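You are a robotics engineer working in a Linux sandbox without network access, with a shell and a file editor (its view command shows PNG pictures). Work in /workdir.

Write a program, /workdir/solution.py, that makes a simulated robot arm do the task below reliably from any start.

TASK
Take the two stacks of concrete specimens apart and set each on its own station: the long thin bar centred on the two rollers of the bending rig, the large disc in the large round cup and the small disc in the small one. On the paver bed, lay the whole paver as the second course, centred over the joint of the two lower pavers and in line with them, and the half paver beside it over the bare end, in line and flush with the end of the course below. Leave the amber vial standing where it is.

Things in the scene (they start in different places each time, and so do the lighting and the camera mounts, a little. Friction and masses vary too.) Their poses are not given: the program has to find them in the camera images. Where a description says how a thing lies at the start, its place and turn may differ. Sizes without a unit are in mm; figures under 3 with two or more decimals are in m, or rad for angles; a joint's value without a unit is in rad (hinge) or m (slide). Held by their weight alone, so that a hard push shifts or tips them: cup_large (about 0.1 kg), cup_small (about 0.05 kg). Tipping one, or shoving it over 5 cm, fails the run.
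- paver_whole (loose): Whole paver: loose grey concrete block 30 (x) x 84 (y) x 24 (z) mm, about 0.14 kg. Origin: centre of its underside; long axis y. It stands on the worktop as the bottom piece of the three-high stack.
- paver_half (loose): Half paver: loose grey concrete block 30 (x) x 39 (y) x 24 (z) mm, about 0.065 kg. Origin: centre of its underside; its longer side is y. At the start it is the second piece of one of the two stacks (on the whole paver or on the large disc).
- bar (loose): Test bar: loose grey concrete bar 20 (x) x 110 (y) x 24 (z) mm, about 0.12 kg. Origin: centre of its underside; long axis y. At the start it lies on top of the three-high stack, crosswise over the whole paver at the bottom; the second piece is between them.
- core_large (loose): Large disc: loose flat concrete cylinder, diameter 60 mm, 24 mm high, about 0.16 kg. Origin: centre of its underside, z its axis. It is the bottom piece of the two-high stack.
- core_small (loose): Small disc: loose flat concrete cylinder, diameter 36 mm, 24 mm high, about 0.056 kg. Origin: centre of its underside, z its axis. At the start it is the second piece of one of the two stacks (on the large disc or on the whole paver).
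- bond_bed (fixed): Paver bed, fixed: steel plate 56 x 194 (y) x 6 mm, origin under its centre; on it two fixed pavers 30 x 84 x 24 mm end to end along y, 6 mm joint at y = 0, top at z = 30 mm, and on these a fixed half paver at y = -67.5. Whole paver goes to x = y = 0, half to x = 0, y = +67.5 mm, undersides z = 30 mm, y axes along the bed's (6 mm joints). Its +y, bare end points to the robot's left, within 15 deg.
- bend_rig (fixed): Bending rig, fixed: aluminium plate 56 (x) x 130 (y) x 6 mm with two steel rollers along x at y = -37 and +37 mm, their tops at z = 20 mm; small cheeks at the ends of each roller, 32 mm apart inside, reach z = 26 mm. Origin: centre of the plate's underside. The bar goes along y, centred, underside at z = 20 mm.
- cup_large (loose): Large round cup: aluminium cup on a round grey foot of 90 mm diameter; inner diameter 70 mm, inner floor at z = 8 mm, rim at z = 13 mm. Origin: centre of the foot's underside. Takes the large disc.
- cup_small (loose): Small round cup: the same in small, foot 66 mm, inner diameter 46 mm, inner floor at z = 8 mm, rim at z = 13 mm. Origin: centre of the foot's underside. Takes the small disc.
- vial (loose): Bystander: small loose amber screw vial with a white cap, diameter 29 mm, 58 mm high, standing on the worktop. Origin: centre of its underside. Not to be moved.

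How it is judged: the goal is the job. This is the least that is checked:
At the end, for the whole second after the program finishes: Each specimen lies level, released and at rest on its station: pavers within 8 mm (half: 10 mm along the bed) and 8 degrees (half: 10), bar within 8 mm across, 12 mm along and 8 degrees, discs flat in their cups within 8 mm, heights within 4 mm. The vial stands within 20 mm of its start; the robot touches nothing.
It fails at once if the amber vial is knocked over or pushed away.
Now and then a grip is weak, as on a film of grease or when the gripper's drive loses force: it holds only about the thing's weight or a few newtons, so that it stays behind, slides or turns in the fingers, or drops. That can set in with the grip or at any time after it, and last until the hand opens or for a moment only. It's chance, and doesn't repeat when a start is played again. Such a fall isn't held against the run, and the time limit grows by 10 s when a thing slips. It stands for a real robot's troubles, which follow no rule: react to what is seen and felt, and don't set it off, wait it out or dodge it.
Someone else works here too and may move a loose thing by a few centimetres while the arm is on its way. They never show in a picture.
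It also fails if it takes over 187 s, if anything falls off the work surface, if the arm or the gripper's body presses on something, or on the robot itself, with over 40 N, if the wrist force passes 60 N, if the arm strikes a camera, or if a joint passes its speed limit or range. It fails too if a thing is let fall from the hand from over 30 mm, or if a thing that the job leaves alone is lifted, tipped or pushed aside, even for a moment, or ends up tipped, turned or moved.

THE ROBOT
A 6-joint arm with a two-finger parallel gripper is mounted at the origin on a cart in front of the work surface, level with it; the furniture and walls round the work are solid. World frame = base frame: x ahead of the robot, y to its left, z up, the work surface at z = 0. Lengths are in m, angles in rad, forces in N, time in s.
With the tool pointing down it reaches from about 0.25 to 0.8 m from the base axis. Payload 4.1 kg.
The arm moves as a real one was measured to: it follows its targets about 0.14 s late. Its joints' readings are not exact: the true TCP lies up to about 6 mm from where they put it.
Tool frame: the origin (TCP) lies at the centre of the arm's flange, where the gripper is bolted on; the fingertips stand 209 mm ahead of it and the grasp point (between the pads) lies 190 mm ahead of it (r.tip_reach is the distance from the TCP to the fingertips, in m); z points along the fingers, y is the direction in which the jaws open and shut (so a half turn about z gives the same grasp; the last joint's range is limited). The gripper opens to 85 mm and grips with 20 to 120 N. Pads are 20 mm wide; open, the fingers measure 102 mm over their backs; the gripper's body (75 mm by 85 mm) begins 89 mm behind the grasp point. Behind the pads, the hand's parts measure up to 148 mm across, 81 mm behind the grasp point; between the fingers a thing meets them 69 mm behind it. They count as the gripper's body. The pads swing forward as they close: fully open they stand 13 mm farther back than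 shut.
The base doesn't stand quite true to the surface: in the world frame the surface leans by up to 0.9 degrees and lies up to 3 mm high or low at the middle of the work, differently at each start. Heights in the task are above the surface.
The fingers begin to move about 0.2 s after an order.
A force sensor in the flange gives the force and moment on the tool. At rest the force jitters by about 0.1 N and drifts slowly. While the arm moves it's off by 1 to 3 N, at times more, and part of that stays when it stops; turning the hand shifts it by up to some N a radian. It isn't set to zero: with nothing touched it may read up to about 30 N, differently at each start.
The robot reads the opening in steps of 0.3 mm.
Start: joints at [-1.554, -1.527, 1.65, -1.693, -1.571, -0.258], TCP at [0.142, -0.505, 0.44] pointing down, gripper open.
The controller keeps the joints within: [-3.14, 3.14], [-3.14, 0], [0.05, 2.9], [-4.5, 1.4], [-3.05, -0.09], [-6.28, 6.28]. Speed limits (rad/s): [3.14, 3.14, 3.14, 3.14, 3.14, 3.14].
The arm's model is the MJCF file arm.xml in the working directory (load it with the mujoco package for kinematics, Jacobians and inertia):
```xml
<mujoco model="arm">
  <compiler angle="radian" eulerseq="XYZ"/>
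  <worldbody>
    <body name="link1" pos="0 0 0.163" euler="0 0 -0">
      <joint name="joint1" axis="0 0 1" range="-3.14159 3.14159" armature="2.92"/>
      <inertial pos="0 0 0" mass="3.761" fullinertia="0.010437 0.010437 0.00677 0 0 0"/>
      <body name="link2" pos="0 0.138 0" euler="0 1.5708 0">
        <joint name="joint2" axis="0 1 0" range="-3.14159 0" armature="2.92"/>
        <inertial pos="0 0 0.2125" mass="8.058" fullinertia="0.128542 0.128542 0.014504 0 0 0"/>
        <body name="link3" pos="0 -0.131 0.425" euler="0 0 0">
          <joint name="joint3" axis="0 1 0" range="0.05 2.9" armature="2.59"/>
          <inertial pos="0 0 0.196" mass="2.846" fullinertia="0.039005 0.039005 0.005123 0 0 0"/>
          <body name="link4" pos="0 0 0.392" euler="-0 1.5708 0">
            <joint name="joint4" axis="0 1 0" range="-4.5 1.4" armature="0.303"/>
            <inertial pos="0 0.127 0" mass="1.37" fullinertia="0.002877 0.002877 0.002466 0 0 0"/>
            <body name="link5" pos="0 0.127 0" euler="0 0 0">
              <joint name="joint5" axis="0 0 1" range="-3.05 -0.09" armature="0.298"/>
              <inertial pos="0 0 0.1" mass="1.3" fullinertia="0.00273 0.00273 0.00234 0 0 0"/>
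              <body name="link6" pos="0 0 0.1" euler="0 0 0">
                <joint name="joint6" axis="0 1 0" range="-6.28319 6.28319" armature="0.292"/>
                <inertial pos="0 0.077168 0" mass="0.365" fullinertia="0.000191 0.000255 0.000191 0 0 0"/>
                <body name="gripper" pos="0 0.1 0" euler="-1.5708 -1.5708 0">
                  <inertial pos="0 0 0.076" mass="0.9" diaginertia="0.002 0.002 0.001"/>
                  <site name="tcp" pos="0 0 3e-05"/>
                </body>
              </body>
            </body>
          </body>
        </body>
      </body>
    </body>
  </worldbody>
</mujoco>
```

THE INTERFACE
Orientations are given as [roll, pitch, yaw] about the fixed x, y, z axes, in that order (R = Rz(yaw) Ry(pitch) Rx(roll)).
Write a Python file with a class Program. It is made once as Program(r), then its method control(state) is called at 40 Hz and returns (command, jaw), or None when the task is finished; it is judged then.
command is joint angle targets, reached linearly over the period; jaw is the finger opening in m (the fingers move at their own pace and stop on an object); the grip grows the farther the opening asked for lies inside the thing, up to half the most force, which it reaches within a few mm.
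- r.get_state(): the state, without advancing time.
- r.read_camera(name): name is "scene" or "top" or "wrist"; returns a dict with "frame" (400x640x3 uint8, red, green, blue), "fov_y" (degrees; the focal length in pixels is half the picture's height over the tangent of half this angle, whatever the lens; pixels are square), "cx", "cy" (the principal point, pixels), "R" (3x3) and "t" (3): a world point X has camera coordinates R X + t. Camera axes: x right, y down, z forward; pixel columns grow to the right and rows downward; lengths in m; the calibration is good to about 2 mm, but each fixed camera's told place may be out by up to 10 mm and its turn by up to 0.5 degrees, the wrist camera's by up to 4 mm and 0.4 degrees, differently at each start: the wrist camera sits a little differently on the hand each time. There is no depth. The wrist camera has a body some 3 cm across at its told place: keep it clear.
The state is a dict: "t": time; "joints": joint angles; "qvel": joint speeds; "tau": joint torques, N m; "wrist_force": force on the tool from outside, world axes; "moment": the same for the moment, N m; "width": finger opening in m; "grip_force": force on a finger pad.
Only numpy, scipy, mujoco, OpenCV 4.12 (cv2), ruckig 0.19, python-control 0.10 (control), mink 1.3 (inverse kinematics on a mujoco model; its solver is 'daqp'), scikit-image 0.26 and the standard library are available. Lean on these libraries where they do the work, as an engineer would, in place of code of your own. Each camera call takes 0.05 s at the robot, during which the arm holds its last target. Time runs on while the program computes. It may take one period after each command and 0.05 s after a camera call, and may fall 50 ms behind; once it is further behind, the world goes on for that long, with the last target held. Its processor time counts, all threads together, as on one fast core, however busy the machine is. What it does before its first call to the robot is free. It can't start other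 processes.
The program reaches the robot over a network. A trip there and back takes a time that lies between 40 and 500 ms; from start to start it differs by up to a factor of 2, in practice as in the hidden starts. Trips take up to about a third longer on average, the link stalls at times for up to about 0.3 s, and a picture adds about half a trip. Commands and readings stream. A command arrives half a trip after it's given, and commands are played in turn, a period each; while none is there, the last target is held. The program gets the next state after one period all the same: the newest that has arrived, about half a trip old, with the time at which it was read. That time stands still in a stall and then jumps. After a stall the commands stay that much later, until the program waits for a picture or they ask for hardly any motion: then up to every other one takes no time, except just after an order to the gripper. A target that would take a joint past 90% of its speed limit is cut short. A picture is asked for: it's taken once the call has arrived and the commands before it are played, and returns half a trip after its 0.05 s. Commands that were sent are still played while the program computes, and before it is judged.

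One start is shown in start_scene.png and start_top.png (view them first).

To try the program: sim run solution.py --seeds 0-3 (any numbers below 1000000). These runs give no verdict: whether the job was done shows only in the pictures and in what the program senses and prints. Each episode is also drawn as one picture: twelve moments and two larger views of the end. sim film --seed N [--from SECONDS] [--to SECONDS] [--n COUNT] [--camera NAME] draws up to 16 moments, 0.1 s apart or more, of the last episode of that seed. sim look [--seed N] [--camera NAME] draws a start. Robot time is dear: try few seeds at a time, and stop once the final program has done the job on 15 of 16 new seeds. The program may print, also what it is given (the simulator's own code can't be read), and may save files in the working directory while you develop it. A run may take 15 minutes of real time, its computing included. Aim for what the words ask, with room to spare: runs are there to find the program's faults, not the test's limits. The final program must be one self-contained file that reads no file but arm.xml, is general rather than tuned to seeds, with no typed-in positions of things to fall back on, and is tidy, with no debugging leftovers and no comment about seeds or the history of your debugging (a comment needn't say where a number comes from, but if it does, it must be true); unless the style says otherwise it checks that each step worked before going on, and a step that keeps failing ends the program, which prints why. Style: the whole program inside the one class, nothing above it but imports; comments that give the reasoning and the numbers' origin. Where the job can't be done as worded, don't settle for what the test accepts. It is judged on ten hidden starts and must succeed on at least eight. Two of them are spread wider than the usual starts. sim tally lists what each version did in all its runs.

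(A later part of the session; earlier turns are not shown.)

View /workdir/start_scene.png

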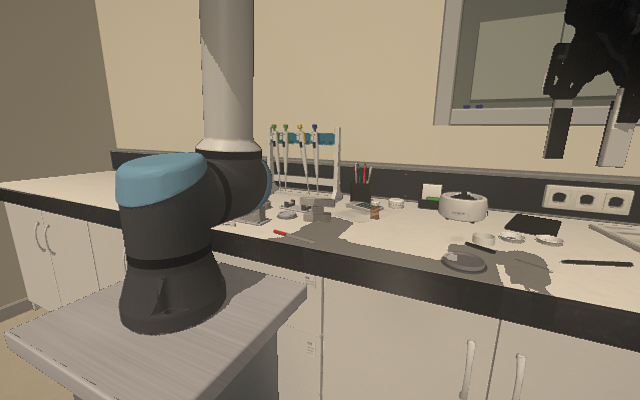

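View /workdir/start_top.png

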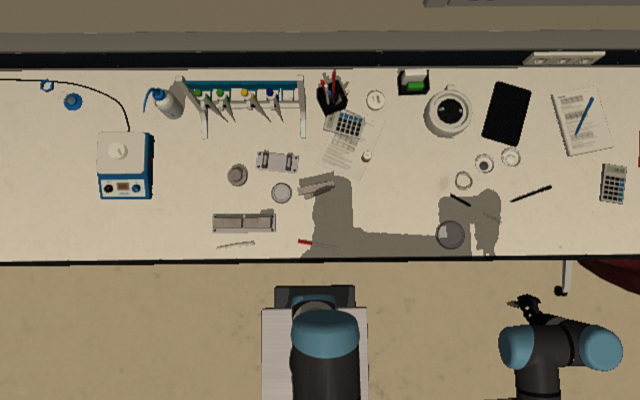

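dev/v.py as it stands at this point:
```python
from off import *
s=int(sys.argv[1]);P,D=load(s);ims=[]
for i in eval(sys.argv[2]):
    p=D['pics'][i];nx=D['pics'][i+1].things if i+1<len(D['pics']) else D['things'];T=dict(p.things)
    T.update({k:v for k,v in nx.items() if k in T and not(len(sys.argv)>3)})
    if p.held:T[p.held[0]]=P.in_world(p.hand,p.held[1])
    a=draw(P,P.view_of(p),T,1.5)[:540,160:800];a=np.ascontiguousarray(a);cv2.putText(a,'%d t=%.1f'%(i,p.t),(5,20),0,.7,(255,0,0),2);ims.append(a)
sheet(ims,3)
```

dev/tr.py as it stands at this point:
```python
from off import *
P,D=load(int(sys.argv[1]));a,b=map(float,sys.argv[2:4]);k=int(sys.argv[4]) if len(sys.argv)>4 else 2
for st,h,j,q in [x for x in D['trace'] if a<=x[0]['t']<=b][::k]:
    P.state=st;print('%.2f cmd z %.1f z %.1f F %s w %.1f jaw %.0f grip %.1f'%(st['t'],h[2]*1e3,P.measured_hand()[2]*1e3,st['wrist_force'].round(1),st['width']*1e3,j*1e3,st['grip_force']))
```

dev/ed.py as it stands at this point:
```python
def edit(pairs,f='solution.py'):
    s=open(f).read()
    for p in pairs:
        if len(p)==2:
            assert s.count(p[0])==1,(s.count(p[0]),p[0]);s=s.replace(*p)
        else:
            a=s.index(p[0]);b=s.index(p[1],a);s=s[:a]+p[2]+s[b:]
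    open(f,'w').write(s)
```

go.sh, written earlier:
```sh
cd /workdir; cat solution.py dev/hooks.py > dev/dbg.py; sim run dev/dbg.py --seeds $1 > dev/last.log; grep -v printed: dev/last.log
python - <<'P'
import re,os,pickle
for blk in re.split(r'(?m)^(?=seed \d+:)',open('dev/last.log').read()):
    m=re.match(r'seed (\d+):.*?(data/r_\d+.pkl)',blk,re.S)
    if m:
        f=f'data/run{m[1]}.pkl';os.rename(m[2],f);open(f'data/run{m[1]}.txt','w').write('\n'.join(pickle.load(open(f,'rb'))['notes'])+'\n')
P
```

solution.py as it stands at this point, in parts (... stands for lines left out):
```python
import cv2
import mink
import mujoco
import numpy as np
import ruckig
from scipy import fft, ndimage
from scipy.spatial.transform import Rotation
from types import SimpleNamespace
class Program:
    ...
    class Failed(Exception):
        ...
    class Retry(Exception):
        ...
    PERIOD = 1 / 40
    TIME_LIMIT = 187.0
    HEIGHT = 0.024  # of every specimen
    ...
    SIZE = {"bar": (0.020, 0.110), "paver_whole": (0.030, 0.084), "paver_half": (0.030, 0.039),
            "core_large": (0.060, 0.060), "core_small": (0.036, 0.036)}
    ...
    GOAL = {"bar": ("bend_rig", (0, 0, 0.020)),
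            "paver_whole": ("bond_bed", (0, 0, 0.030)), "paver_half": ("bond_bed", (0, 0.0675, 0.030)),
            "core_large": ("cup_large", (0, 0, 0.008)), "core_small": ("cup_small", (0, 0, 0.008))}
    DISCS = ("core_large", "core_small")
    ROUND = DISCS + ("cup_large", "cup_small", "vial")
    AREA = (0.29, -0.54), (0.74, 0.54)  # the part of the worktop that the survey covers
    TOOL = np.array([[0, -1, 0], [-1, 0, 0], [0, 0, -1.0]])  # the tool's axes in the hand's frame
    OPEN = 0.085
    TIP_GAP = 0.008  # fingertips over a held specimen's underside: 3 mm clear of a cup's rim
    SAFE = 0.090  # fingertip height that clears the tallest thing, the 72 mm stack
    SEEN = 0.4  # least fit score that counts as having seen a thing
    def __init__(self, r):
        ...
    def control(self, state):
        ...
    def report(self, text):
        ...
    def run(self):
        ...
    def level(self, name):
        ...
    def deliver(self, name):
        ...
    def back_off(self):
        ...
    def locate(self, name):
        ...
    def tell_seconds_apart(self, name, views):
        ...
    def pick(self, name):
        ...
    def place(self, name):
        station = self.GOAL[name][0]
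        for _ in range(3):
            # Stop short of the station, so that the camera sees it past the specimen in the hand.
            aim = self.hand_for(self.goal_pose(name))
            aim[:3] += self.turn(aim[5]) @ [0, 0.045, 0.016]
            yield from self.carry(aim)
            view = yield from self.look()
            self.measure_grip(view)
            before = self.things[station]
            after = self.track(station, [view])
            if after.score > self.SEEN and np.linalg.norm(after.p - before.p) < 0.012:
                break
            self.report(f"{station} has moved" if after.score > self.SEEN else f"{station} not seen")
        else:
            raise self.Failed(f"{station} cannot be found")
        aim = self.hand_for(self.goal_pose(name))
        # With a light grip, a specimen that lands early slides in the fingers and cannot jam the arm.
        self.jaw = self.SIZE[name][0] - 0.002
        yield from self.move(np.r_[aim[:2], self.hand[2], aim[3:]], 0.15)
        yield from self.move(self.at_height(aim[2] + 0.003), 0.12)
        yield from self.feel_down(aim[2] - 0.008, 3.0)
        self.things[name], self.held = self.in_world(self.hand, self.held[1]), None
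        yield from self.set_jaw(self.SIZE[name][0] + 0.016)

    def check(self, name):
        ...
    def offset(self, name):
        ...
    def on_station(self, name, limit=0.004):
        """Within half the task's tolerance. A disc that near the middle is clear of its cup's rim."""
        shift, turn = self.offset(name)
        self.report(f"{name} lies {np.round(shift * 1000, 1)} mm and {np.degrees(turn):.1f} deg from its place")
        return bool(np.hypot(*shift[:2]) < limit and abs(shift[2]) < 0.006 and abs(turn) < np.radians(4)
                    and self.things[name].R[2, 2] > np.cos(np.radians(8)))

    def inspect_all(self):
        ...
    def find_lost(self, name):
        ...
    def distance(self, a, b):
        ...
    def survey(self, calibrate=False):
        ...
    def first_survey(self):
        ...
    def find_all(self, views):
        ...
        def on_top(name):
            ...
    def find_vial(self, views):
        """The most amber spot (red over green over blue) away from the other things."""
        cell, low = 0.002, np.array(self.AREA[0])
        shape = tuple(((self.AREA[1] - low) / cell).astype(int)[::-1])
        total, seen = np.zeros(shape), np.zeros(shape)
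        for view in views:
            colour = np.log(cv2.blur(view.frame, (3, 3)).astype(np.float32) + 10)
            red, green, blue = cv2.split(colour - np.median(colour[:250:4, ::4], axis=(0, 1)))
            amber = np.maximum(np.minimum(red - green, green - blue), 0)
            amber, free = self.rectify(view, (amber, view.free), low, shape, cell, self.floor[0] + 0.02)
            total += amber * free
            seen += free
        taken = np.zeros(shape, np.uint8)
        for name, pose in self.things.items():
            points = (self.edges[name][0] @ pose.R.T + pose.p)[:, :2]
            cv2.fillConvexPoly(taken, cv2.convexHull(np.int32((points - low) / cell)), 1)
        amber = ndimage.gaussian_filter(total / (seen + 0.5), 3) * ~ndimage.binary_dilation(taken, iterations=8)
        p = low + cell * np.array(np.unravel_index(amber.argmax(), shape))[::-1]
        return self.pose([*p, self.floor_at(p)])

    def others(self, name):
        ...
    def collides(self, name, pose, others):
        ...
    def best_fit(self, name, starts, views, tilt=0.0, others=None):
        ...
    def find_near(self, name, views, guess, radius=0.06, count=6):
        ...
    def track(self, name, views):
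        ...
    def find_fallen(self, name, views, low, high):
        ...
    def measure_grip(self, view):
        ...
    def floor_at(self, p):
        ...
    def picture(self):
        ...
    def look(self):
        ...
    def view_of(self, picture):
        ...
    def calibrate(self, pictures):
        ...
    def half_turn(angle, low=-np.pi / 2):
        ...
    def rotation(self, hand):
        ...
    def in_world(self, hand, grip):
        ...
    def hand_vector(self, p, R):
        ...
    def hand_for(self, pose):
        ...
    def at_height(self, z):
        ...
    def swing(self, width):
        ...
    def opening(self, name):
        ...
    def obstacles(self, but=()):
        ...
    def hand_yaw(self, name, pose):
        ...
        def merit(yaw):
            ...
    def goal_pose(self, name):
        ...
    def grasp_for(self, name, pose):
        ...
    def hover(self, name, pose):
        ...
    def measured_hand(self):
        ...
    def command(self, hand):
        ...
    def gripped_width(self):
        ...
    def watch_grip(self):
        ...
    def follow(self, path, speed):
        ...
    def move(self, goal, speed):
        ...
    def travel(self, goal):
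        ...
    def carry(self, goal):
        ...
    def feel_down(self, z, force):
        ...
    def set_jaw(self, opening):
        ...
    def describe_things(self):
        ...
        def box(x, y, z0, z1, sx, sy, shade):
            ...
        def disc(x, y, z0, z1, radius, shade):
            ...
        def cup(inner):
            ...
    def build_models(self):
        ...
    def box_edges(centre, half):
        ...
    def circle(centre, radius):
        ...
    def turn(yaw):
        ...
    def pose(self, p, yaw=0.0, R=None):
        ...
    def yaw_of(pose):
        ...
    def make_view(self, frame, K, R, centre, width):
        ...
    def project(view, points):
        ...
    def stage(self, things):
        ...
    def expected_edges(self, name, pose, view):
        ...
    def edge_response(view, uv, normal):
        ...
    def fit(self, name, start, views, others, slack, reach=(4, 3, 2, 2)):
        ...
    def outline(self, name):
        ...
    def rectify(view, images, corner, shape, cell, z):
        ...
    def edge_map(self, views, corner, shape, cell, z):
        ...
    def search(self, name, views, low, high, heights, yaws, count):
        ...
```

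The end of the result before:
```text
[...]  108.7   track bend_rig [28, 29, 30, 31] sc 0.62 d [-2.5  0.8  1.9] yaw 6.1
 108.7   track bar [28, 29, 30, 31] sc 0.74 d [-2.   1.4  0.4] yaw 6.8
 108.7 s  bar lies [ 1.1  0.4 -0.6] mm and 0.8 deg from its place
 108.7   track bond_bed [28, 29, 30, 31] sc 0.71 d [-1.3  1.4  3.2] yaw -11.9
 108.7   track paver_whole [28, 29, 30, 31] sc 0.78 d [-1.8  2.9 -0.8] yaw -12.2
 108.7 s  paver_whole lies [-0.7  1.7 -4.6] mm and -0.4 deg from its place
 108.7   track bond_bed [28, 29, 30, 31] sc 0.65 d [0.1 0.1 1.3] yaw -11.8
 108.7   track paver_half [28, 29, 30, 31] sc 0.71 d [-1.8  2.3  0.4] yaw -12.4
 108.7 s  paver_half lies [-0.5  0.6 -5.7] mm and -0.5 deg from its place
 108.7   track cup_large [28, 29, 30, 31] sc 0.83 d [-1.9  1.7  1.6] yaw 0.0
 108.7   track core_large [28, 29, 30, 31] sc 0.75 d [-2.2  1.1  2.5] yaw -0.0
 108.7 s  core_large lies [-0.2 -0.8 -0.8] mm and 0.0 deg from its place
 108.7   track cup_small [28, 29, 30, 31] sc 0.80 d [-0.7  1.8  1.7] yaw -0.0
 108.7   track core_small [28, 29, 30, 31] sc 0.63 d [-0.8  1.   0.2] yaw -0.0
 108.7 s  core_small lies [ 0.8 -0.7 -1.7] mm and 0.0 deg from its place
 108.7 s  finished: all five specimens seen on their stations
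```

```bash
cd /workdir; python dev/v.py 0 '[7,8,9,10,11,12,13,14,15,22,23,27]'; python dev/tr.py 0 21.8 25.6 4;echo; python dev/tr.py 0 64.5 66.8 3
```

View /workdir/m.png

View /workdir/pics/film_25_0.png

```text
21.82 cmd z 57.4 z 57.2 F [ 3.6  4.5 -9.2] w 17.7 jaw 18 grip 36.5
21.92 cmd z 57.4 z 57.2 F [ 3.5  4.4 -9.1] w 17.7 jaw 18 grip 36.5
22.02 cmd z 57.4 z 57.2 F [ 3.6  4.4 -9.3] w 17.7 jaw 18 grip 36.5
22.11 cmd z 57.4 z 57.2 F [ 3.6  4.5 -9.4] w 17.7 jaw 18 grip 36.5
22.23 cmd z 57.4 z 57.2 F [ 3.6  5.4 -9.7] w 16.0 jaw 18 grip 57.2
22.32 cmd z 57.4 z 57.2 F [ 3.8  6.1 -8.6] w 18.1 jaw 18 grip 29.1
22.42 cmd z 57.2 z 57.2 F [ 3.2  5.3 -9.3] w 18.1 jaw 18 grip 29.0
22.52 cmd z 53.2 z 57.2 F [ 3.7  5.4 -8.7] w 18.1 jaw 18 grip 29.0
22.62 cmd z 45.1 z 57.2 F [ 2.8  3.7 -8.8] w 18.1 jaw 18 grip 29.0
22.73 cmd z 40.2 z 57.3 F [ 3.6  3.9 -9.6] w 18.1 jaw 18 grip 29.0
22.81 cmd z 39.8 z 56.7 F [ 3.6  5.1 -8.5] w 18.1 jaw 18 grip 29.0
22.92 cmd z 39.8 z 52.4 F [ 3.3  4.3 -7.7] w 18.1 jaw 18 grip 29.0
23.02 cmd z 39.8 z 45.9 F [ 3.   4.1 -8.5] w 18.1 jaw 18 grip 29.0
23.11 cmd z 39.8 z 41.7 F [ 3.3  3.8 -8.9] w 18.1 jaw 18 grip 29.0
23.22 cmd z 38.6 z 40.1 F [ 3.1  4.6 -8.8] w 18.1 jaw 18 grip 29.0
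23.32 cmd z 38.3 z 39.8 F [ 3.1  4.6 -8.7] w 18.1 jaw 18 grip 29.0
23.43 cmd z 38.2 z 39.7 F [ 3.4  4.5 -8.6] w 18.1 jaw 18 grip 29.0
23.51 cmd z 38.0 z 39.5 F [ 3.2  4.7 -8.4] w 18.1 jaw 18 grip 29.0
23.62 cmd z 37.2 z 38.7 F [ 3.3  3.9 -9.1] w 18.1 jaw 18 grip 29.0
23.71 cmd z 36.8 z 38.3 F [ 3.   3.7 -8.7] w 18.1 jaw 18 grip 29.0
23.80 cmd z 36.6 z 38.1 F [ 3.3  3.7 -8.6] w 18.1 jaw 18 grip 29.0
23.92 cmd z 36.2 z 37.7 F [ 3.3  3.8 -8.8] w 18.1 jaw 18 grip 29.0
24.01 cmd z 35.7 z 37.2 F [ 3.   3.9 -8.9] w 18.1 jaw 18 grip 29.0
24.12 cmd z 35.2 z 36.7 F [ 3.7  4.1 -9.1] w 18.1 jaw 18 grip 29.0
24.20 cmd z 35.0 z 36.5 F [ 3.9  3.8 -9. ] w 18.1 jaw 18 grip 29.0
24.32 cmd z 34.5 z 36.0 F [ 3.9  3.6 -8.5] w 18.1 jaw 18 grip 29.0
24.42 cmd z 34.1 z 35.6 F [ 3.6  3.3 -7.4] w 18.1 jaw 18 grip 29.2
24.52 cmd z 34.5 z 35.4 F [ 2.5  3.  -3.8] w 18.1 jaw 18 grip 29.5
24.62 cmd z 35.5 z 35.3 F [ 1.9  3.2 -0.4] w 18.1 jaw 18 grip 29.8
24.73 cmd z 35.5 z 35.2 F [0.1 2.5 4.6] w 18.1 jaw 36 grip 30.2
24.82 cmd z 35.5 z 35.2 F [-0.4  2.2  6.5] w 18.1 jaw 36 grip 30.4
24.93 cmd z 35.5 z 35.4 F [ 3.7  4.6 -4.9] w 18.1 jaw 36 grip 29.4
25.02 cmd z 35.5 z 35.5 F [ 3.8  4.2 -6.9] w 18.1 jaw 36 grip 29.2
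25.12 cmd z 35.5 z 35.5 F [ 3.5  4.1 -7. ] w 18.1 jaw 36 grip 29.2
25.23 cmd z 35.5 z 35.5 F [ 3.3  4.2 -7.5] w 32.7 jaw 36 grip 0.0
25.32 cmd z 35.5 z 35.5 F [ 3.4  4.2 -7.5] w 36.1 jaw 36 grip 0.0
25.43 cmd z 35.5 z 35.5 F [ 3.2  4.2 -7.7] w 36.1 jaw 36 grip 0.0
25.52 cmd z 38.1 z 35.5 F [ 3.3  4.4 -7.6] w 36.1 jaw 36 grip 0.0

64.50 cmd z 10.9 z 20.1 F [ 4.4  3.3 -6.3] w 55.9 jaw 56 grip 0.0
64.57 cmd z 10.6 z 20.1 F [ 4.4  3.2 -6.4] w 55.9 jaw 56 grip 0.0
64.65 cmd z 10.6 z 19.7 F [ 4.6  3.4 -5.9] w 55.9 jaw 20 grip 0.0
64.73 cmd z 10.6 z 17.7 F [ 5.5  4.  -6.8] w 55.9 jaw 20 grip 0.0
64.81 cmd z 10.6 z 14.7 F [ 4.7  3.5 -6.8] w 55.9 jaw 20 grip 0.0
64.88 cmd z 10.6 z 12.5 F [ 4.7  3.4 -7.1] w 55.9 jaw 20 grip 0.0
64.96 cmd z 10.6 z 11.2 F [ 4.7  3.6 -7.1] w 55.9 jaw 20 grip 0.0
65.03 cmd z 10.6 z 10.8 F [ 4.8  3.4 -7.3] w 55.9 jaw 20 grip 0.0
65.10 cmd z 10.6 z 10.7 F [ 4.8  3.4 -7.6] w 50.1 jaw 20 grip 0.0
65.17 cmd z 10.6 z 10.7 F [ 4.8  3.4 -7.3] w 40.2 jaw 20 grip 0.0
65.26 cmd z 10.6 z 10.9 F [-2.7  9.2 20.5] w 26.9 jaw 20 grip 48.4
65.33 cmd z 10.6 z 11.1 F [3.4 5.4 3.3] w 26.3 jaw 20 grip 59.6
65.41 cmd z 10.6 z 11.1 F [3.4 5.4 3.4] w 26.3 jaw 20 grip 59.6
65.47 cmd z 10.8 z 11.0 F [4.2 4.8 0.5] w 26.3 jaw 20 grip 60.2
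65.55 cmd z 13.2 z 10.7 F [ 5.4  3.9 -6.5] w 29.3 jaw 20 grip 8.8
65.57 cmd z 19.4 z 10.7 F [ 5.2  4.  -7.5] w 29.7 jaw 20 grip 4.1
65.57 cmd z 28.7 z 10.7 F [ 5.2  4.  -7.5] w 29.7 jaw 20 grip 4.1
65.78 cmd z 38.1 z 10.7 F [ 5.4  3.9 -7.1] w 30.0 jaw 20 grip 2.4
65.85 cmd z 44.5 z 10.7 F [ 5.4  3.9 -7.4] w 29.7 jaw 20 grip 2.7
65.92 cmd z 47.0 z 10.7 F [ 5.3  3.9 -7.4] w 29.7 jaw 20 grip 2.7
66.00 cmd z 47.2 z 11.1 F [ 5.6  3.7 -8.5] w 29.7 jaw 20 grip 2.7
66.08 cmd z 47.2 z 13.3 F [ 5.6  3.2 -8.7] w 29.7 jaw 20 grip 2.7
66.16 cmd z 47.3 z 19.2 F [ 4.9  3.7 -8.8] w 29.7 jaw 20 grip 2.7
66.22 cmd z 47.3 z 26.2 F [ 4.3  3.1 -8.1] w 29.7 jaw 20 grip 2.7
66.30 cmd z 47.4 z 34.6 F [ 5.1  3.3 -8. ] w 20.8 jaw 20 grip 0.0
66.38 cmd z 48.7 z 41.3 F [ 4.6  4.  -7.5] w 20.1 jaw 20 grip 0.0
66.45 cmd z 54.4 z 45.0 F [ 5.2  4.  -7.4] w 20.1 jaw 20 grip 0.0
66.52 cmd z 64.4 z 46.4 F [ 5.1  3.2 -8.1] w 20.1 jaw 20 grip 0.0
66.60 cmd z 75.6 z 47.0 F [ 5.1  2.6 -7.8] w 20.1 jaw 20 grip 0.0
66.68 cmd z 86.2 z 47.2 F [ 5.3  2.5 -7.3] w 20.1 jaw 20 grip 0.0
66.76 cmd z 93.1 z 47.6 F [ 4.5  4.3 -8.4] w 20.1 jaw 20 grip 0.0
```

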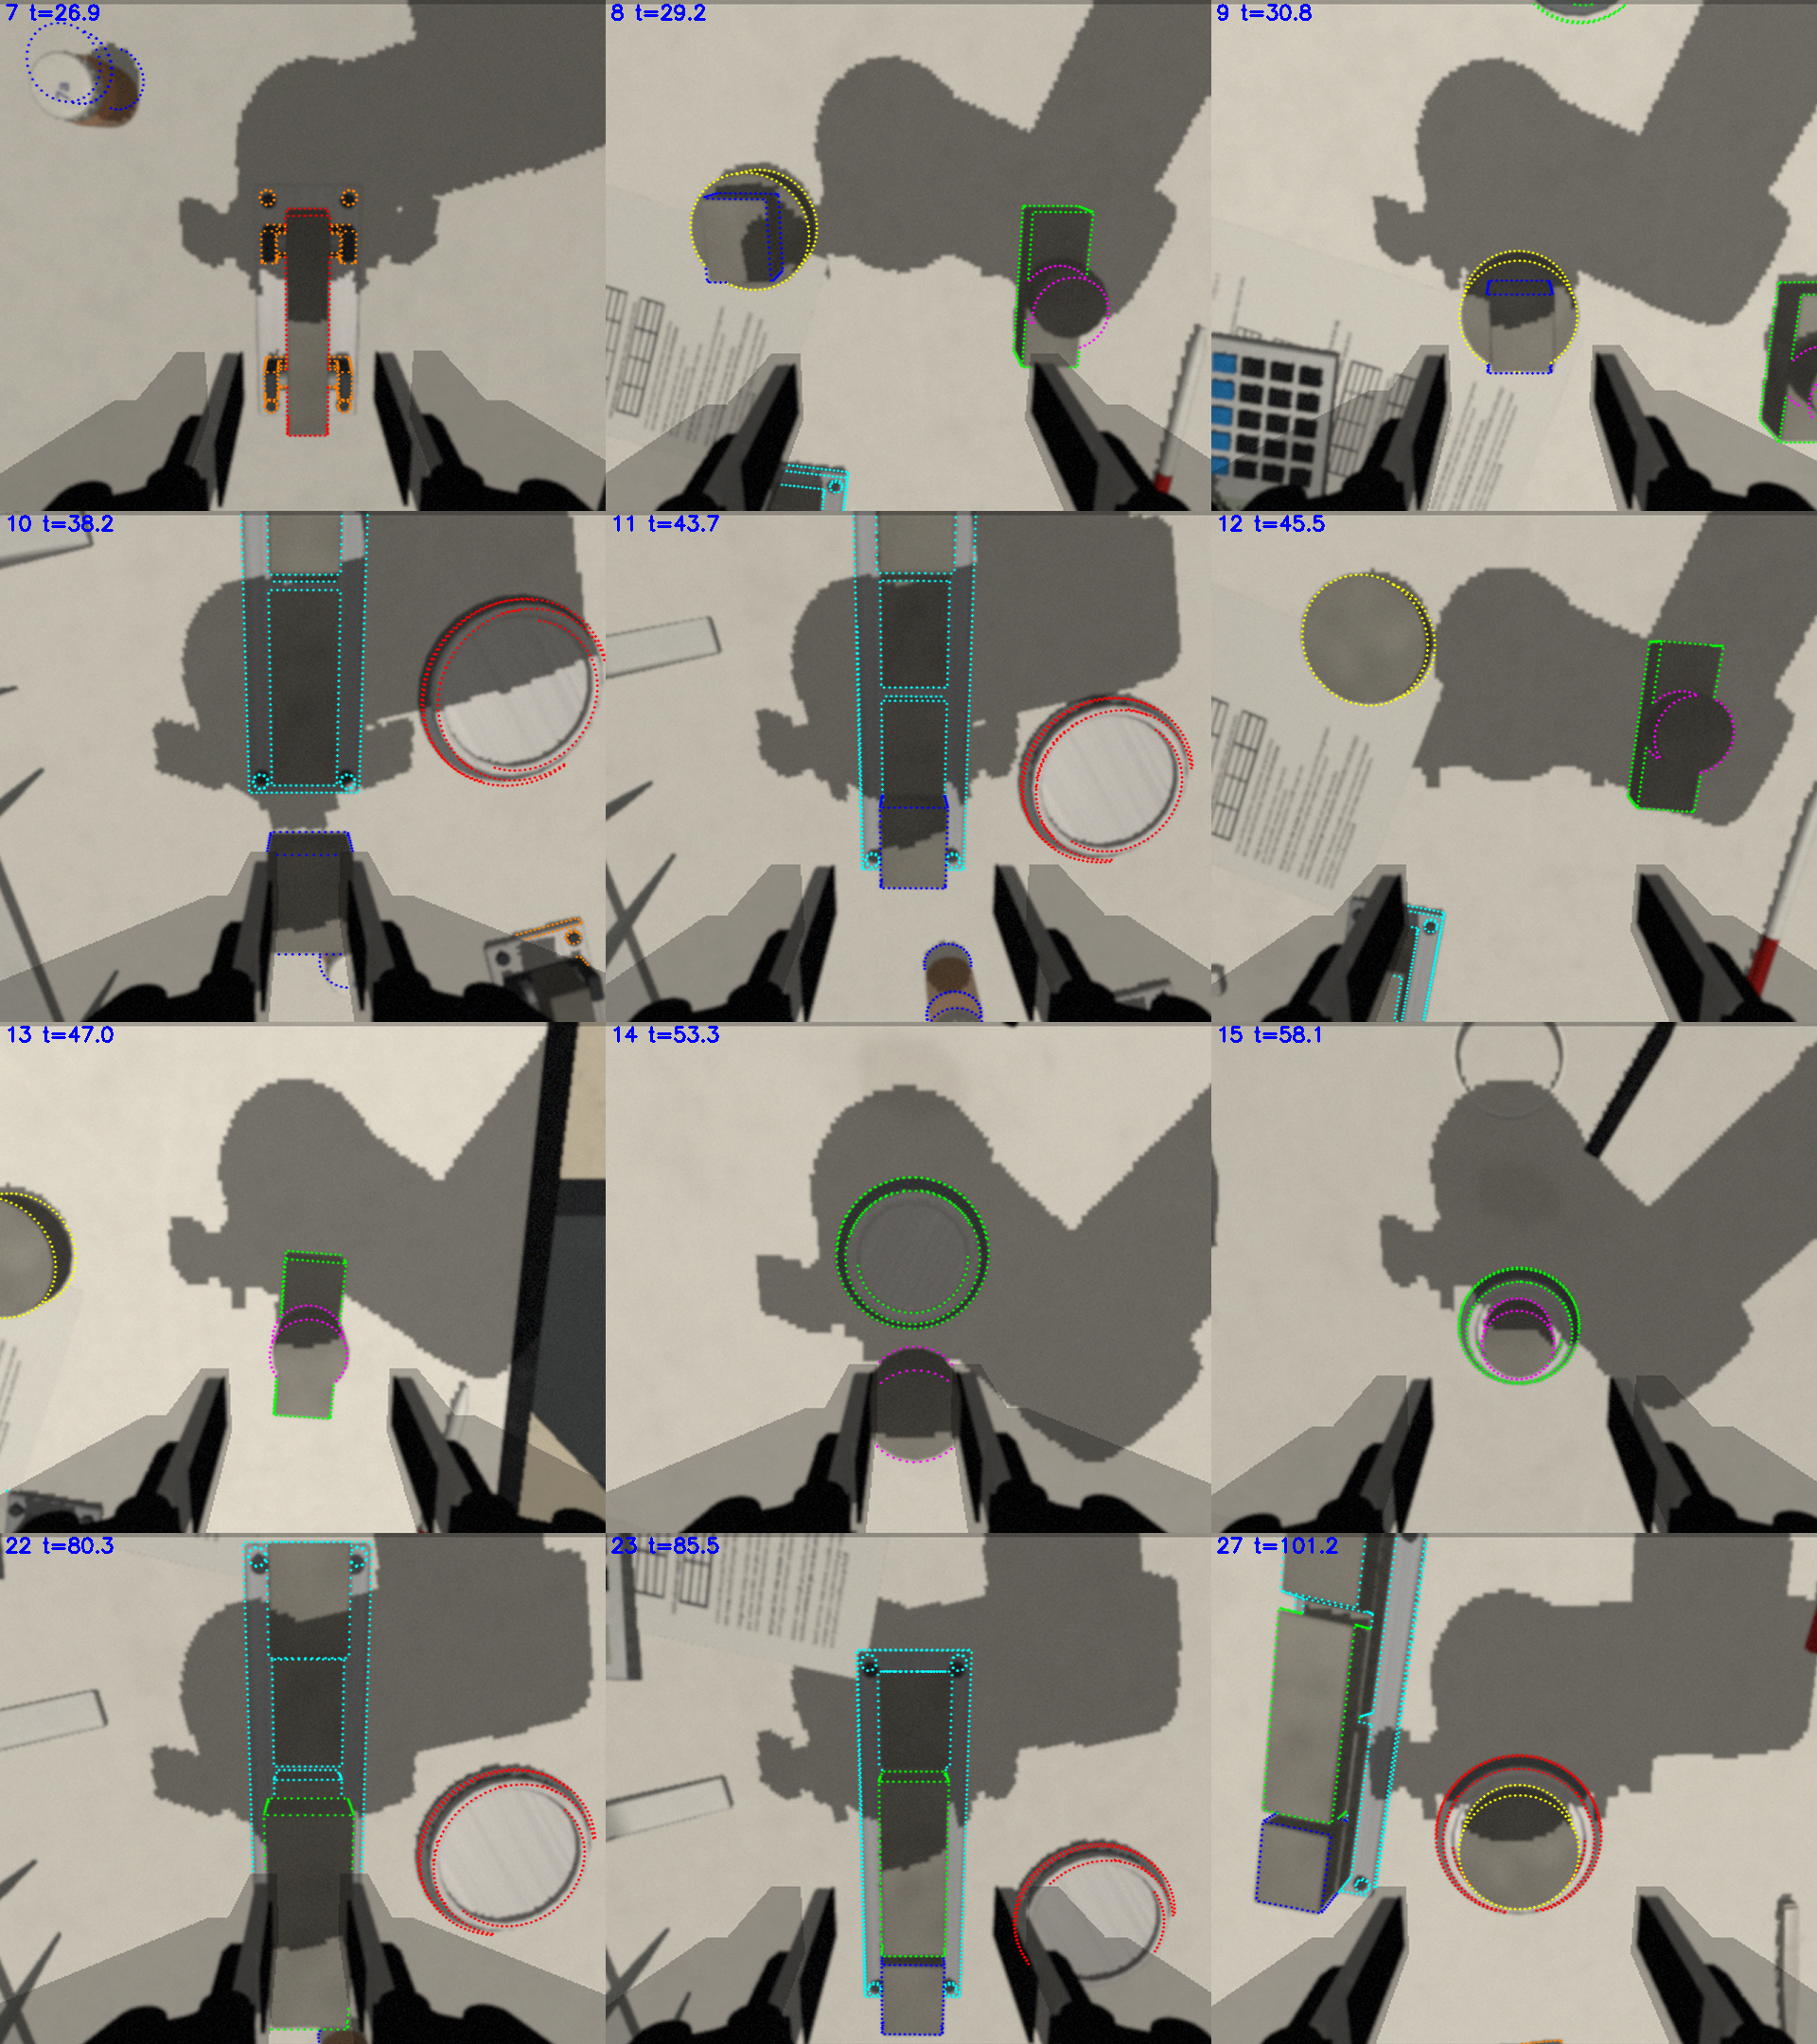

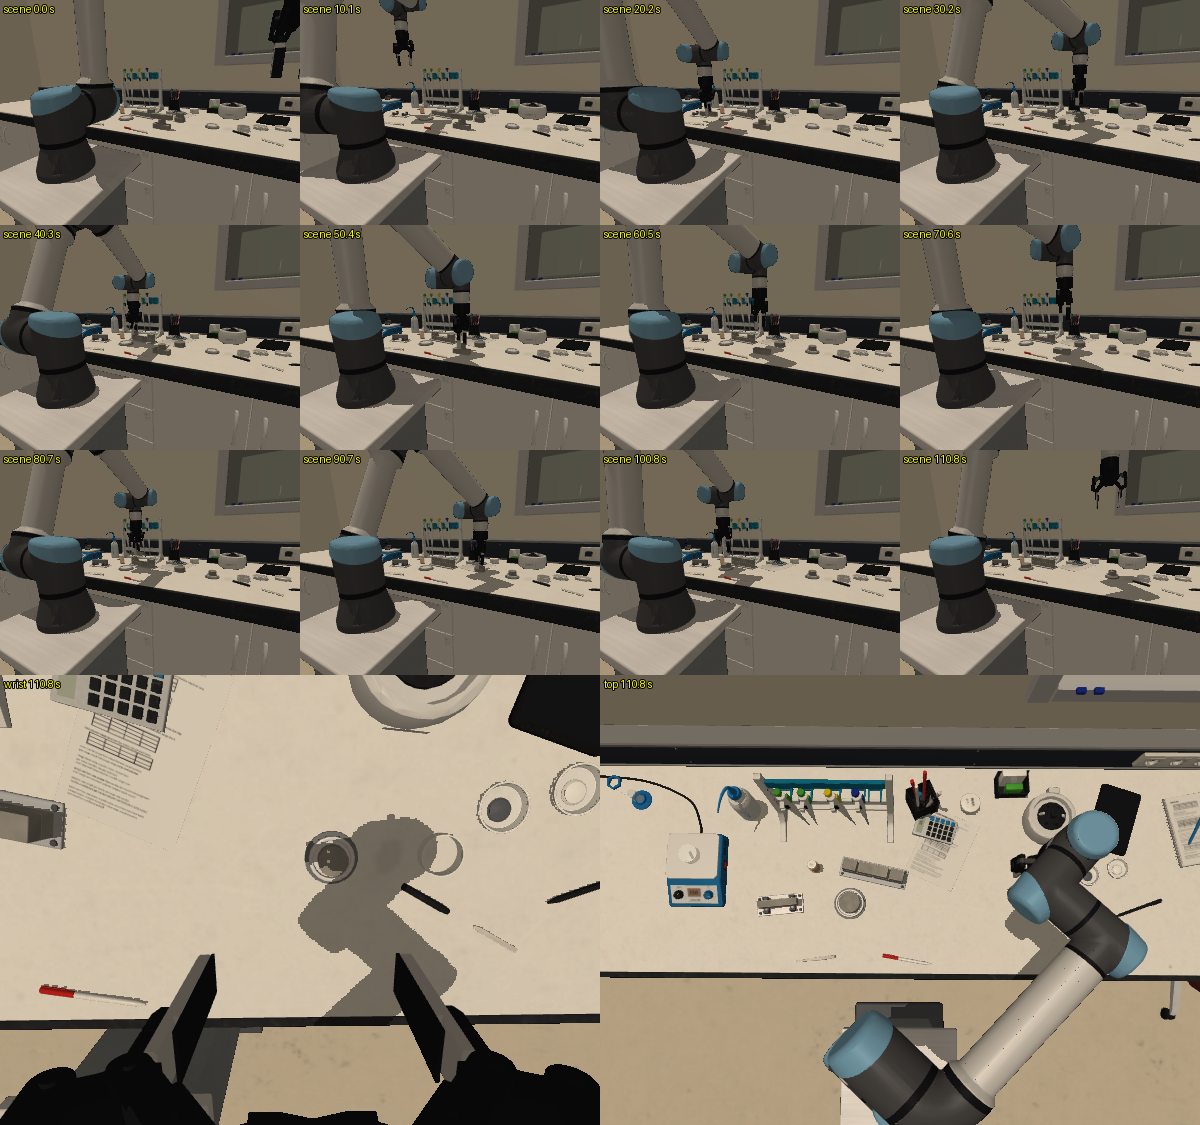

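```bash
cd /workdir; cat > dev/e3.py <<'EOF'
from ed import edit
edit([
("            # Stop short of the station,","            yield from self.carry(aim)",'''            # The long stations show round the specimen; a cup is seen whole only from beside it.
            aim = self.hand_for(self.goal_pose(name))
            aim[:3] += self.turn(aim[5]) @ [0, 0.045 if name in self.DISCS else 0, 0.016]
'''),
("abs(shift[2]) < 0.006","abs(shift[2]) < 1.5 * limit"),
("        return self.pose([*p, self.floor_at(p)])\n",'''        spot = self.pose([*p, self.floor_at(p)])
        found = self.find_near("vial", views, spot, 0.01)
        return found if found.score > self.SEEN else spot
'''),
])
EOF
python dev/e3.py; bash dev/go.sh 1-4; for s in 1 2 3 4; do echo; head -1 data/run$s.txt; grep -h "feel True" data/run$s.txt | awk '{printf "%s ",$7}';echo; grep track data/run$s.txt | grep -E "sc 0\.[0-4]|[0-9]{2}\.[0-9]* .*\] yaw" ; done
```

```text
seed 1: ran (109.91 s, 3.4 s of it while the program computed)
  peaks (forces smoothed over 0.04 s; joint_speed as a share of its limit): {'wrist_N': 20.08, 'joint_speed': 0.52}
      26.6 s  bar lies [ 0.3  0.8 -0.3] mm and 0.0 deg from its place
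      44.6 s  paver_half lies [ -1.  -46.7  -3.5] mm and -0.1 deg from its place
      44.6 s  paver_half: not set down truly
      47.9 s  paver_half lies [ 0.4 -0.5 -2.2] mm and 0.1 deg from its place
      64.5 s  core_small lies [ 0.5 -0.6  2.1] mm and 0.0 deg from its place
      82.8 s  paver_whole lies [ 0.3 -0.1 -1.9] mm and 0.4 deg from its place
      99.7 s  core_large lies [ 0.3  0.3 -2.2] mm and 0.0 deg from its place
     107.8 s  finished: all five specimens seen on their stations
    data/r_75191888.pkl
seed 2: ran (116.62 s, 3.4 s of it while the program computed)
  peaks (forces smoothed over 0.04 s; joint_speed as a share of its limit): {'wrist_N': 22.09, 'joint_speed': 0.52}; upsets: ['cup_large was moved 19 mm at 11.7 s']
      26.0 s  bar lies [-0.4 -0.4  2.7] mm and 0.1 deg from its place
      36.7 s  paver_half has shifted in the fingers
      42.6 s  paver_half lies [-0.2 -0.7 -5.9] mm and -0.1 deg from its place
      52.1 s  core_small has shifted in the fingers
      58.4 s  core_small lies [-0.3 -0.5 -3.3] mm and 0.0 deg from its place
      67.2 s  paver_whole: it slipped out of the fingers
      71.1 s  paver_whole lies [ 95.4 323.6 -29.3] mm and 4.1 deg from its place
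      87.7 s  paver_whole lies [-0.4  0.2 -3.7] mm and 0.3 deg from its place
     100.0 s  cup_large has moved
     106.5 s  core_large lies [-0.7  0.3 -3. ] mm and 0.0 deg from its place
     114.5 s  finished: all five specimens seen on their stations
    data/r_69822700.pkl
seed 3: ran (98.39 s, 3.3 s of it while the program computed)
  peaks (forces smoothed over 0.04 s; joint_speed as a share of its limit): {'wrist_N': 24.02, 'joint_speed': 0.48}; upsets: ['cup_large was moved 25 mm at 11.8 s']
      23.7 s  bar lies [-0.3 -1.3  3.2] mm and 0.1 deg from its place
      39.2 s  paver_half lies [-0.2 -0.3 -1.7] mm and -0.3 deg from its place
      48.4 s  core_small has shifted in the fingers
      54.8 s  core_small lies [ 0.1 -1.2 -3.8] mm and 0.0 deg from its place
      70.8 s  paver_whole lies [-0.2 -0.1 -1.2] mm and 0.0 deg from its place
      82.0 s  cup_large has moved
      88.8 s  core_large lies [ 0.2  0.  -1.4] mm and 0.0 deg from its place
      96.3 s  finished: all five specimens seen on their stations
    data/r_79577480.pkl
seed 4: ran (97.37 s, 3.17 s of it while the program computed)
  peaks (forces smoothed over 0.04 s; joint_speed as a share of its limit): {'wrist_N': 27.9, 'joint_speed': 0.42}
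      25.1 s  bar lies [0.8 0.2 2.6] mm and -0.6 deg from its place
      40.5 s  paver_half lies [ 0.  -0.3 -4.8] mm and 0.0 deg from its place
      55.2 s  core_small lies [ 0.3 -0.4  0.7] mm and 0.0 deg from its place
      70.5 s  paver_whole lies [ 0.2  0.1 -3.6] mm and -0.4 deg from its place
      87.5 s  core_large lies [ 0.4 -0.  -1.9] mm and 0.0 deg from its place
      95.2 s  finished: all five specimens seen on their stations
    data/r_72574574.pkl
seed 1 drawn, picture: /workdir/pics/film_29_1.png
seed 2 drawn, picture: /workdir/pics/film_29_2.png
seed 3 drawn, picture: /workdir/pics/film_29_3.png
seed 4 drawn, picture: /workdir/pics/film_29_4.png
4 run

survey 2.2s floor [ 0.0034 -0.0033 -0.0041] mount [-3.3 -2.1 -1.4] bond_bed [465. 363.   2.] 0.73 cup_large [ 575. -261.    3.] 0.83 cup_small [ 376. -372.    6.] 0.72 bend_rig [609. -87.   4.] 0.70 core_large [518.  19.   4.] 0.80 bar [ 532. -118.   51.] 0.84 paver_whole [ 531. -119.    3.] 0.64 core_small [519.  18.  26.] 0.84 paver_half [ 531. -119.   27.] 0.00 vial [566. 193.   4.] 0.57
7.7 6.3 9.9 6.7 7.9 
  13.4   track bar [4] sc 0.87 d [ 2.4 -1.1 -1.7] yaw -2.6
  15.0   track bar [4, 5] sc 0.88 d [-0.6 -0.   1.3] yaw -2.2
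  21.3   track bend_rig [6] sc 0.58 d [ 1.4  0.2 -1. ] yaw -2.0
  26.6   track bend_rig [7] sc 0.57 d [-0.1 -0.6 -1.1] yaw -2.0
  26.6   track bar [7] sc 0.52 d [ 0.2  0.2 -1.1] yaw -2.0
  28.4   track paver_half [8] sc 0.73 d [ 1.5 -0.2 -1.7] yaw -3.7
  30.0   track paver_half [8, 9] sc 0.73 d [-0.5 -0.1  0.7] yaw -3.7
  39.1   track bond_bed [10] sc 0.74 d [ 3.  -0.8  3.8] yaw 11.8
  44.6   track bond_bed [11] sc 0.72 d [0.  0.  1.5] yaw 11.8
  44.6   track paver_half [11] sc 0.60 d [  8.5 -45.9  -0.2] yaw 11.7
  47.9   track bond_bed [12, 13] sc 0.75 d [-0.1 -0.3 -1.2] yaw 11.8
  50.2   track core_small [14] sc 0.77 d [ 3.4 -0.9 -0.5] yaw -0.0
  51.9   track core_small [14, 15] sc 0.83 d [-0.8 -0.   1. ] yaw -0.0
  59.6   track cup_small [16] sc 0.91 d [ 0.4 -0.9 -2.8] yaw -0.0
  64.5   track cup_small [17] sc 0.71 d [-0.3  0.8 -0.4] yaw 0.0
  64.5   track core_small [17] sc 0.47 d [ 0.1  0.2 -0.2] yaw 0.0
  66.6   track paver_whole [18] sc 0.81 d [ 0.7  0.1 -1.2] yaw -4.6
  68.2   track paver_whole [18, 19] sc 0.77 d [-0.6 -0.1  0.9] yaw -4.5
  77.4   track bond_bed [20] sc 0.58 d [ 0.  -0.2 -0.6] yaw 11.8
  82.8   track bond_bed [21] sc 0.66 d [ 0.  -0.2  0. ] yaw 11.8
  82.8   track paver_whole [21] sc 0.46 d [ 0.3 -0.2 -0.6] yaw 12.1
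  84.9   track core_large [22] sc 0.79 d [ 1.4  0.1 -1.7] yaw 0.0
  86.6   track core_large [22, 23] sc 0.77 d [-0.8 -0.1  1.4] yaw 0.0
  94.2   track cup_large [24] sc 0.91 d [ 0.8 -1.2 -1.4] yaw -0.0
  99.7   track cup_large [25] sc 0.77 d [-0.1  0.3  0. ] yaw 0.0
  99.7   track core_large [25] sc 0.64 d [ 0.1  0.6 -2.1] yaw 0.0
 107.8   track bend_rig [26, 27, 28, 29] sc 0.62 d [-1.3  0.4  1.5] yaw -2.3
 107.8   track bar [26, 27, 28, 29] sc 0.49 d [-0.9  0.7  0.4] yaw -1.9
 107.8   track bond_bed [26, 27, 28, 29] sc 0.72 d [-2.4  0.4 -1.5] yaw 11.6
 107.8   track paver_whole [26, 27, 28, 29] sc 0.79 d [-2.2  0.1 -0.5] yaw 11.9
 107.8   track bond_bed [26, 27, 28, 29] sc 0.72 d [-0.   0.1 -0.3] yaw 11.6
 107.8   track paver_half [26, 27, 28, 29] sc 0.77 d [-2.2  0.1 -0.8] yaw 12.2
 107.8   track cup_large [26, 27, 28, 29] sc 0.83 d [-0.5  0.8  1.2] yaw 0.0
 107.8   track core_large [26, 27, 28, 29] sc 0.53 d [ 0.  -1.1  0.9] yaw 0.0
 107.8   track cup_small [26, 27, 28, 29] sc 0.73 d [-0.2 -0.1  2.3] yaw 0.0
 107.8   track core_small [26, 27, 28, 29] sc 0.79 d [-1.   0.3 -0.3] yaw 0.0

survey 2.2s floor [0.0025 0.0045 0.0029] mount [-0.1 -3.6 -0.7] bond_bed [ 458. -232.   -0.] 0.70 cup_large [523. 146.   3.] 0.82 cup_small [ 641. -220.    3.] 0.87 bend_rig [441. 327.   4.] 0.69 core_large [ 554. -283.    3.] 0.79 bar [610.  70.  51.] 0.83 paver_whole [611.  69.   4.] 0.88 core_small [ 553. -283.   27.] 0.76 paver_half [611.  69.  28.] 0.00 vial [427.  91.   2.] 0.48
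9.8 3.7 4.8 5.8 8.1 
  12.8   track bar [4] sc 0.88 d [ 0.7  0.7 -1.1] yaw 1.3
  14.4   track bar [4, 5] sc 0.89 d [-0.5  0.3  1.4] yaw 1.5
  21.8   track bend_rig [6] sc 0.49 d [0.3 1.9 0.2] yaw -10.8
  26.0   track bend_rig [7] sc 0.59 d [-0.   0.4 -1. ] yaw -11.1
  26.0   track bar [7] sc 0.63 d [-0.5  0.1  0. ] yaw -11.0
  27.9   track paver_half [8] sc 0.79 d [ 1.9  2.1 -2. ] yaw -4.5
  29.5   track paver_half [8, 9] sc 0.81 d [-0.7 -0.1  1.9] yaw -4.5
  36.7   track bond_bed [10] sc 0.83 d [0.3 0.8 1.9] yaw -10.1
  42.6   track bond_bed [11] sc 0.72 d [-0.1  0.2  1.8] yaw -10.2
  42.6   track paver_half [11] sc 0.70 d [-0.2 -0.5  0.2] yaw -10.3
  44.2   track core_small [12] sc 0.76 d [-0.3 -0.1 -0.4] yaw 0.0
  45.7   track core_small [12, 13] sc 0.83 d [ 0.1  0.2 -0.3] yaw 0.0
  52.1   track cup_small [14] sc 0.80 d [ 0.1  0.9 -3.4] yaw 0.0
  58.4   track cup_small [15] sc 0.80 d [-0.4 -0.1  0.5] yaw 0.0
  58.4   track core_small [15] sc 0.65 d [-0.7 -0.6  0.4] yaw -0.0
  60.6   track paver_whole [16] sc 0.86 d [ 0.6 -0.1 -1. ] yaw -6.1
  62.1   track paver_whole [16, 17] sc 0.89 d [-0.7 -0.2  1.8] yaw -6.0
  72.9   track paver_whole [20] sc 0.87 d [ 1.   0.2 -2.1] yaw -6.4
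  74.4   track paver_whole [20, 21] sc 0.89 d [-0.5 -0.1  1.5] yaw -6.2
  82.2   track bond_bed [22] sc 0.64 d [-0.2 -0.3 -1.4] yaw -10.1
  87.7   track bond_bed [23] sc 0.63 d [0.  0.1 1.4] yaw -10.1
  87.7   track paver_whole [23] sc 0.79 d [-0.4  0.4 -0. ] yaw -9.7
  89.6   track core_large [24] sc 0.78 d [ 1.1  0.2 -1.4] yaw -0.0
  91.0   track core_large [24, 25] sc 0.79 d [-0.2  0.5 -0.3] yaw -0.0
 100.0   track cup_large [26] sc 0.85 d [17.5 -7.8  0.4] yaw -0.0
 101.3   track cup_large [27] sc 0.82 d [-0.  -0.1 -0.1] yaw -0.0
 106.5   track cup_large [28] sc 0.83 d [ 0.  -0.5  1. ] yaw -0.0
 106.5   track core_large [28] sc 0.74 d [-0.7 -0.2 -2.1] yaw 0.0
 114.5   track bend_rig [29, 30, 31, 32] sc 0.66 d [-0.4 -1.7  0.1] yaw -10.7
 114.5   track bar [29, 30, 31, 32] sc 0.77 d [-1.  -0.4 -3.6] yaw -10.3
 114.5   track bond_bed [29, 30, 31, 32] sc 0.64 d [-0.1 -2.3 -3.6] yaw -10.0
 114.5   track paver_whole [29, 30, 31, 32] sc 0.84 d [ 0.1 -0.3  0.5] yaw -9.8
 114.5   track bond_bed [29, 30, 31, 32] sc 0.65 d [-0.1  0.2 -0.5] yaw -10.1
 114.5   track paver_half [29, 30, 31, 32] sc 0.79 d [-0.5 -1.4  2.7] yaw -10.0
 114.5   track cup_large [29, 30, 31, 32] sc 0.82 d [-0.3 -0.9 -1.4] yaw -0.0
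 114.5   track core_large [29, 30, 31, 32] sc 0.70 d [-0.4 -2.1  2.8] yaw 0.0
 114.5   track cup_small [29, 30, 31, 32] sc 0.85 d [ 0.3 -1.   2.3] yaw -0.0
 114.5   track core_small [29, 30, 31, 32] sc 0.66 d [ 0.5 -3.4  3.4] yaw -0.0

survey 2.2s floor [0.0022 0.0073 0.0018] mount [-0.6 -0.4 -2.6] bond_bed [484. 307.   1.] 0.68 cup_large [ 544. -356.    1.] 0.80 cup_small [634. 247.   5.] 0.83 bend_rig [610.   2.   5.] 0.74 core_large [557. 120.   2.] 0.84 bar [ 440. -162.   47.] 0.75 paver_whole [ 442. -162.    0.] 0.73 core_small [558. 119.  27.] 0.70 paver_half [ 442. -162.   24.] 0.00 vial [ 589. -220.    3.] 0.54
11.5 7.4 2.0 7.4 8.1 
  12.6   track bar [4] sc 0.60 d [ 0.6 -1.4 -1.3] yaw 6.1
  14.0   track bar [4, 5] sc 0.69 d [-0.1  0.2 -0.1] yaw 6.2
  20.3   track bend_rig [6] sc 0.46 d [ 1.  -0.4 -0.9] yaw -8.2
  23.7   track bend_rig [7] sc 0.58 d [ 0.2  0.1 -2.1] yaw -8.3
  23.7   track bar [7] sc 0.74 d [-0.3 -1.2 -2.4] yaw -8.2
  25.3   track paver_half [8] sc 0.58 d [-1.7 -1.8 -1.6] yaw -0.5
  26.8   track paver_half [8, 9] sc 0.62 d [-0.2  0.2 -0.5] yaw -0.4
  34.7   track bond_bed [10] sc 0.74 d [ 3.4 -1.1  1.7] yaw 2.4
  39.2   track bond_bed [11] sc 0.73 d [ 0.2 -0.   0.3] yaw 2.4
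  39.2   track paver_half [11] sc 0.55 d [ 0.1 -0.3 -0.8] yaw 2.1
  40.9   track core_small [12] sc 0.78 d [ 2.4 -0.9  0. ] yaw 0.0
  42.4   track core_small [12, 13] sc 0.72 d [-0.8 -0.2  1.4] yaw 0.0
  48.4   track cup_small [14] sc 0.62 d [ 1.6 -1.5 -0.6] yaw 0.0
  54.8   track cup_small [15] sc 0.73 d [-0.2  0.6 -1.8] yaw 0.0
  54.8   track core_small [15] sc 0.50 d [-0.1 -0.6  0.4] yaw 0.0
  57.0   track paver_whole [16] sc 0.79 d [ 0.2 -0.2 -0.6] yaw 2.7
  58.4   track paver_whole [16, 17] sc 0.83 d [0.1 0.1 0.4] yaw 2.5
  66.2   track bond_bed [18] sc 0.56 d [-0.1 -0.7 -0.9] yaw 2.5
  70.8   track bond_bed [19] sc 0.68 d [ 0.1 -0.1  0.8] yaw 2.5
  70.8   track paver_whole [19] sc 0.58 d [-0.1 -0.2  0.1] yaw 2.5
  72.4   track core_large [20] sc 0.74 d [ 0.9  0.1 -1.4] yaw -0.0
  73.8   track core_large [20, 21] sc 0.77 d [-0.8  0.1  1.3] yaw -0.0
  82.0   track cup_large [22] sc 0.76 d [-11.7  19.5  -1.7] yaw 0.0
  83.4   track cup_large [23] sc 0.71 d [ 0.3 -0.   0.4] yaw 0.0
  88.8   track cup_large [24] sc 0.78 d [-0.1  0.3 -0.4] yaw 0.0
  88.8   track core_large [24] sc 0.69 d [ 0.   0.3 -1.9] yaw 0.0
  96.3   track bend_rig [25, 26, 27, 28] sc 0.70 d [-1.2  0.3  2. ] yaw -8.3
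  96.3   track bar [25, 26, 27, 28] sc 0.66 d [-0.5  2.4 -2.1] yaw -8.2
  96.3   track bond_bed [25, 26, 27, 28] sc 0.67 d [-2.4  1.1 -0.3] yaw 2.7
  96.3   track paver_whole [25, 26, 27, 28] sc 0.82 d [-1.8  1.  -0.5] yaw 2.3
  96.3   track bond_bed [25, 26, 27, 28] sc 0.66 d [ 0.2  0.1 -0.2] yaw 2.5
  96.3   track paver_half [25, 26, 27, 28] sc 0.82 d [-1.8  1.   0.2] yaw 2.5
  96.3   track cup_large [25, 26, 27, 28] sc 0.82 d [-0.8  1.2  1.2] yaw 0.0
  96.3   track core_large [25, 26, 27, 28] sc 0.57 d [-1.3 -0.1 -0.2] yaw 0.0
  96.3   track cup_small [25, 26, 27, 28] sc 0.83 d [-1.4  1.   2.2] yaw 0.0
  96.3   track core_small [25, 26, 27, 28] sc 0.55 d [-0.9  0.9  2.4] yaw -0.0

survey 2.1s floor [ 0.0062 -0.0045 -0.0034] mount [-0.6  0.2  2. ] bond_bed [ 555. -153.    6.] 0.63 cup_large [ 424. -359.    9.] 0.78 cup_small [547. 220.   5.] 0.84 bend_rig [425. 287.   6.] 0.68 core_large [464. 146.   6.] 0.85 bar [617.  82.  52.] 0.55 paver_whole [617.  82.   5.] 0.70 paver_half [466. 146.  29.] 0.82 core_small [617.  82.  29.] 0.00 vial [ 650. -208.    6.] 0.50
10.1 5.2 9.4 6.9 8.2 
  12.7   track bar [4] sc 0.86 d [ 2.7 -1.3  0.5] yaw -7.5
  14.2   track bar [4, 5] sc 0.86 d [-0.3 -0.1  0.9] yaw -6.7
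  21.0   track bend_rig [6] sc 0.56 d [ 3.7  1.4 -1.9] yaw -8.2
  25.1   track bend_rig [7] sc 0.66 d [-0.7 -0.1 -1.1] yaw -7.6
  25.1   track bar [7] sc 0.76 d [ 0.1 -0.  -0.6] yaw -8.2
  26.6   track paver_half [8] sc 0.80 d [ 3.   0.7 -0.8] yaw -2.7
  28.1   track paver_half [8, 9] sc 0.82 d [ 0.1 -0.1 -0.6] yaw -2.5
  34.9   track bond_bed [10] sc 0.86 d [ 1.2 -1.2  1.9] yaw -10.0
  40.5   track bond_bed [11] sc 0.73 d [0.  0.2 1.3] yaw -10.0
  40.5   track paver_half [11] sc 0.68 d [ 0.  -0.1 -0.7] yaw -10.0
  42.3   track core_small [12] sc 0.70 d [ 4.1  2.  -1.2] yaw -1.2
  43.8   track core_small [12, 13] sc 0.76 d [-0.9 -0.4  0.8] yaw -1.2
  50.4   track cup_small [14] sc 0.88 d [ 2.4 -0.3 -1.4] yaw -0.0
  55.2   track cup_small [15] sc 0.81 d [-0.2  0.6 -0.6] yaw -0.0
  55.2   track core_small [15] sc 0.75 d [ 0.1  0.2 -1.3] yaw -0.0
  56.8   track paver_whole [16] sc 0.88 d [ 0.6  0.3 -1.2] yaw 0.6
  58.3   track paver_whole [16, 17] sc 0.89 d [-0.4 -0.2  0.7] yaw 0.3
  65.7   track bond_bed [18] sc 0.55 d [-0.5 -0.7  0.1] yaw -10.1
  70.5   track bond_bed [19] sc 0.62 d [-0.1 -0.   0.7] yaw -9.9
  70.5   track paver_whole [19] sc 0.72 d [ 0.1  0.1 -1.7] yaw -10.3
  72.7   track core_large [20] sc 0.83 d [ 0.9  0.3 -1.4] yaw 0.0
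  74.2   track core_large [20, 21] sc 0.86 d [-0.6 -0.3  1. ] yaw 0.0
  82.5   track cup_large [22] sc 0.90 d [ 0.2 -0.9 -2.1] yaw 0.0
  87.5   track cup_large [23] sc 0.88 d [-0.4  0.6 -0.5] yaw 0.0
  87.5   track core_large [23] sc 0.73 d [ 0.   0.6 -2.6] yaw 0.0
  95.2   track bend_rig [24, 25, 26, 27] sc 0.64 d [-3.4 -1.2  2.1] yaw -7.9
  95.2   track bar [24, 25, 26, 27] sc 0.79 d [-2.5 -0.4 -0.2] yaw -8.6
  95.2   track bond_bed [24, 25, 26, 27] sc 0.70 d [-0.5  2.5 -2.8] yaw -10.3
  95.2   track paver_whole [24, 25, 26, 27] sc 0.60 d [-1.1  1.4 -0.4] yaw -11.4
  95.2   track bond_bed [24, 25, 26, 27] sc 0.67 d [ 0.1 -0.1 -0.2] yaw -10.2
  95.2   track paver_half [24, 25, 26, 27] sc 0.65 d [-1.3  0.9  0.7] yaw -11.5
  95.2   track cup_large [24, 25, 26, 27] sc 0.80 d [0.4 0.2 2.4] yaw 0.0
  95.2   track core_large [24, 25, 26, 27] sc 0.64 d [ 0.1 -0.5  2.6] yaw -0.0
  95.2   track cup_small [24, 25, 26, 27] sc 0.85 d [-2.  -0.2  2.1] yaw 0.0
  95.2   track core_small [24, 25, 26, 27] sc 0.78 d [-2.5 -0.3  1.1] yaw 0.0
```

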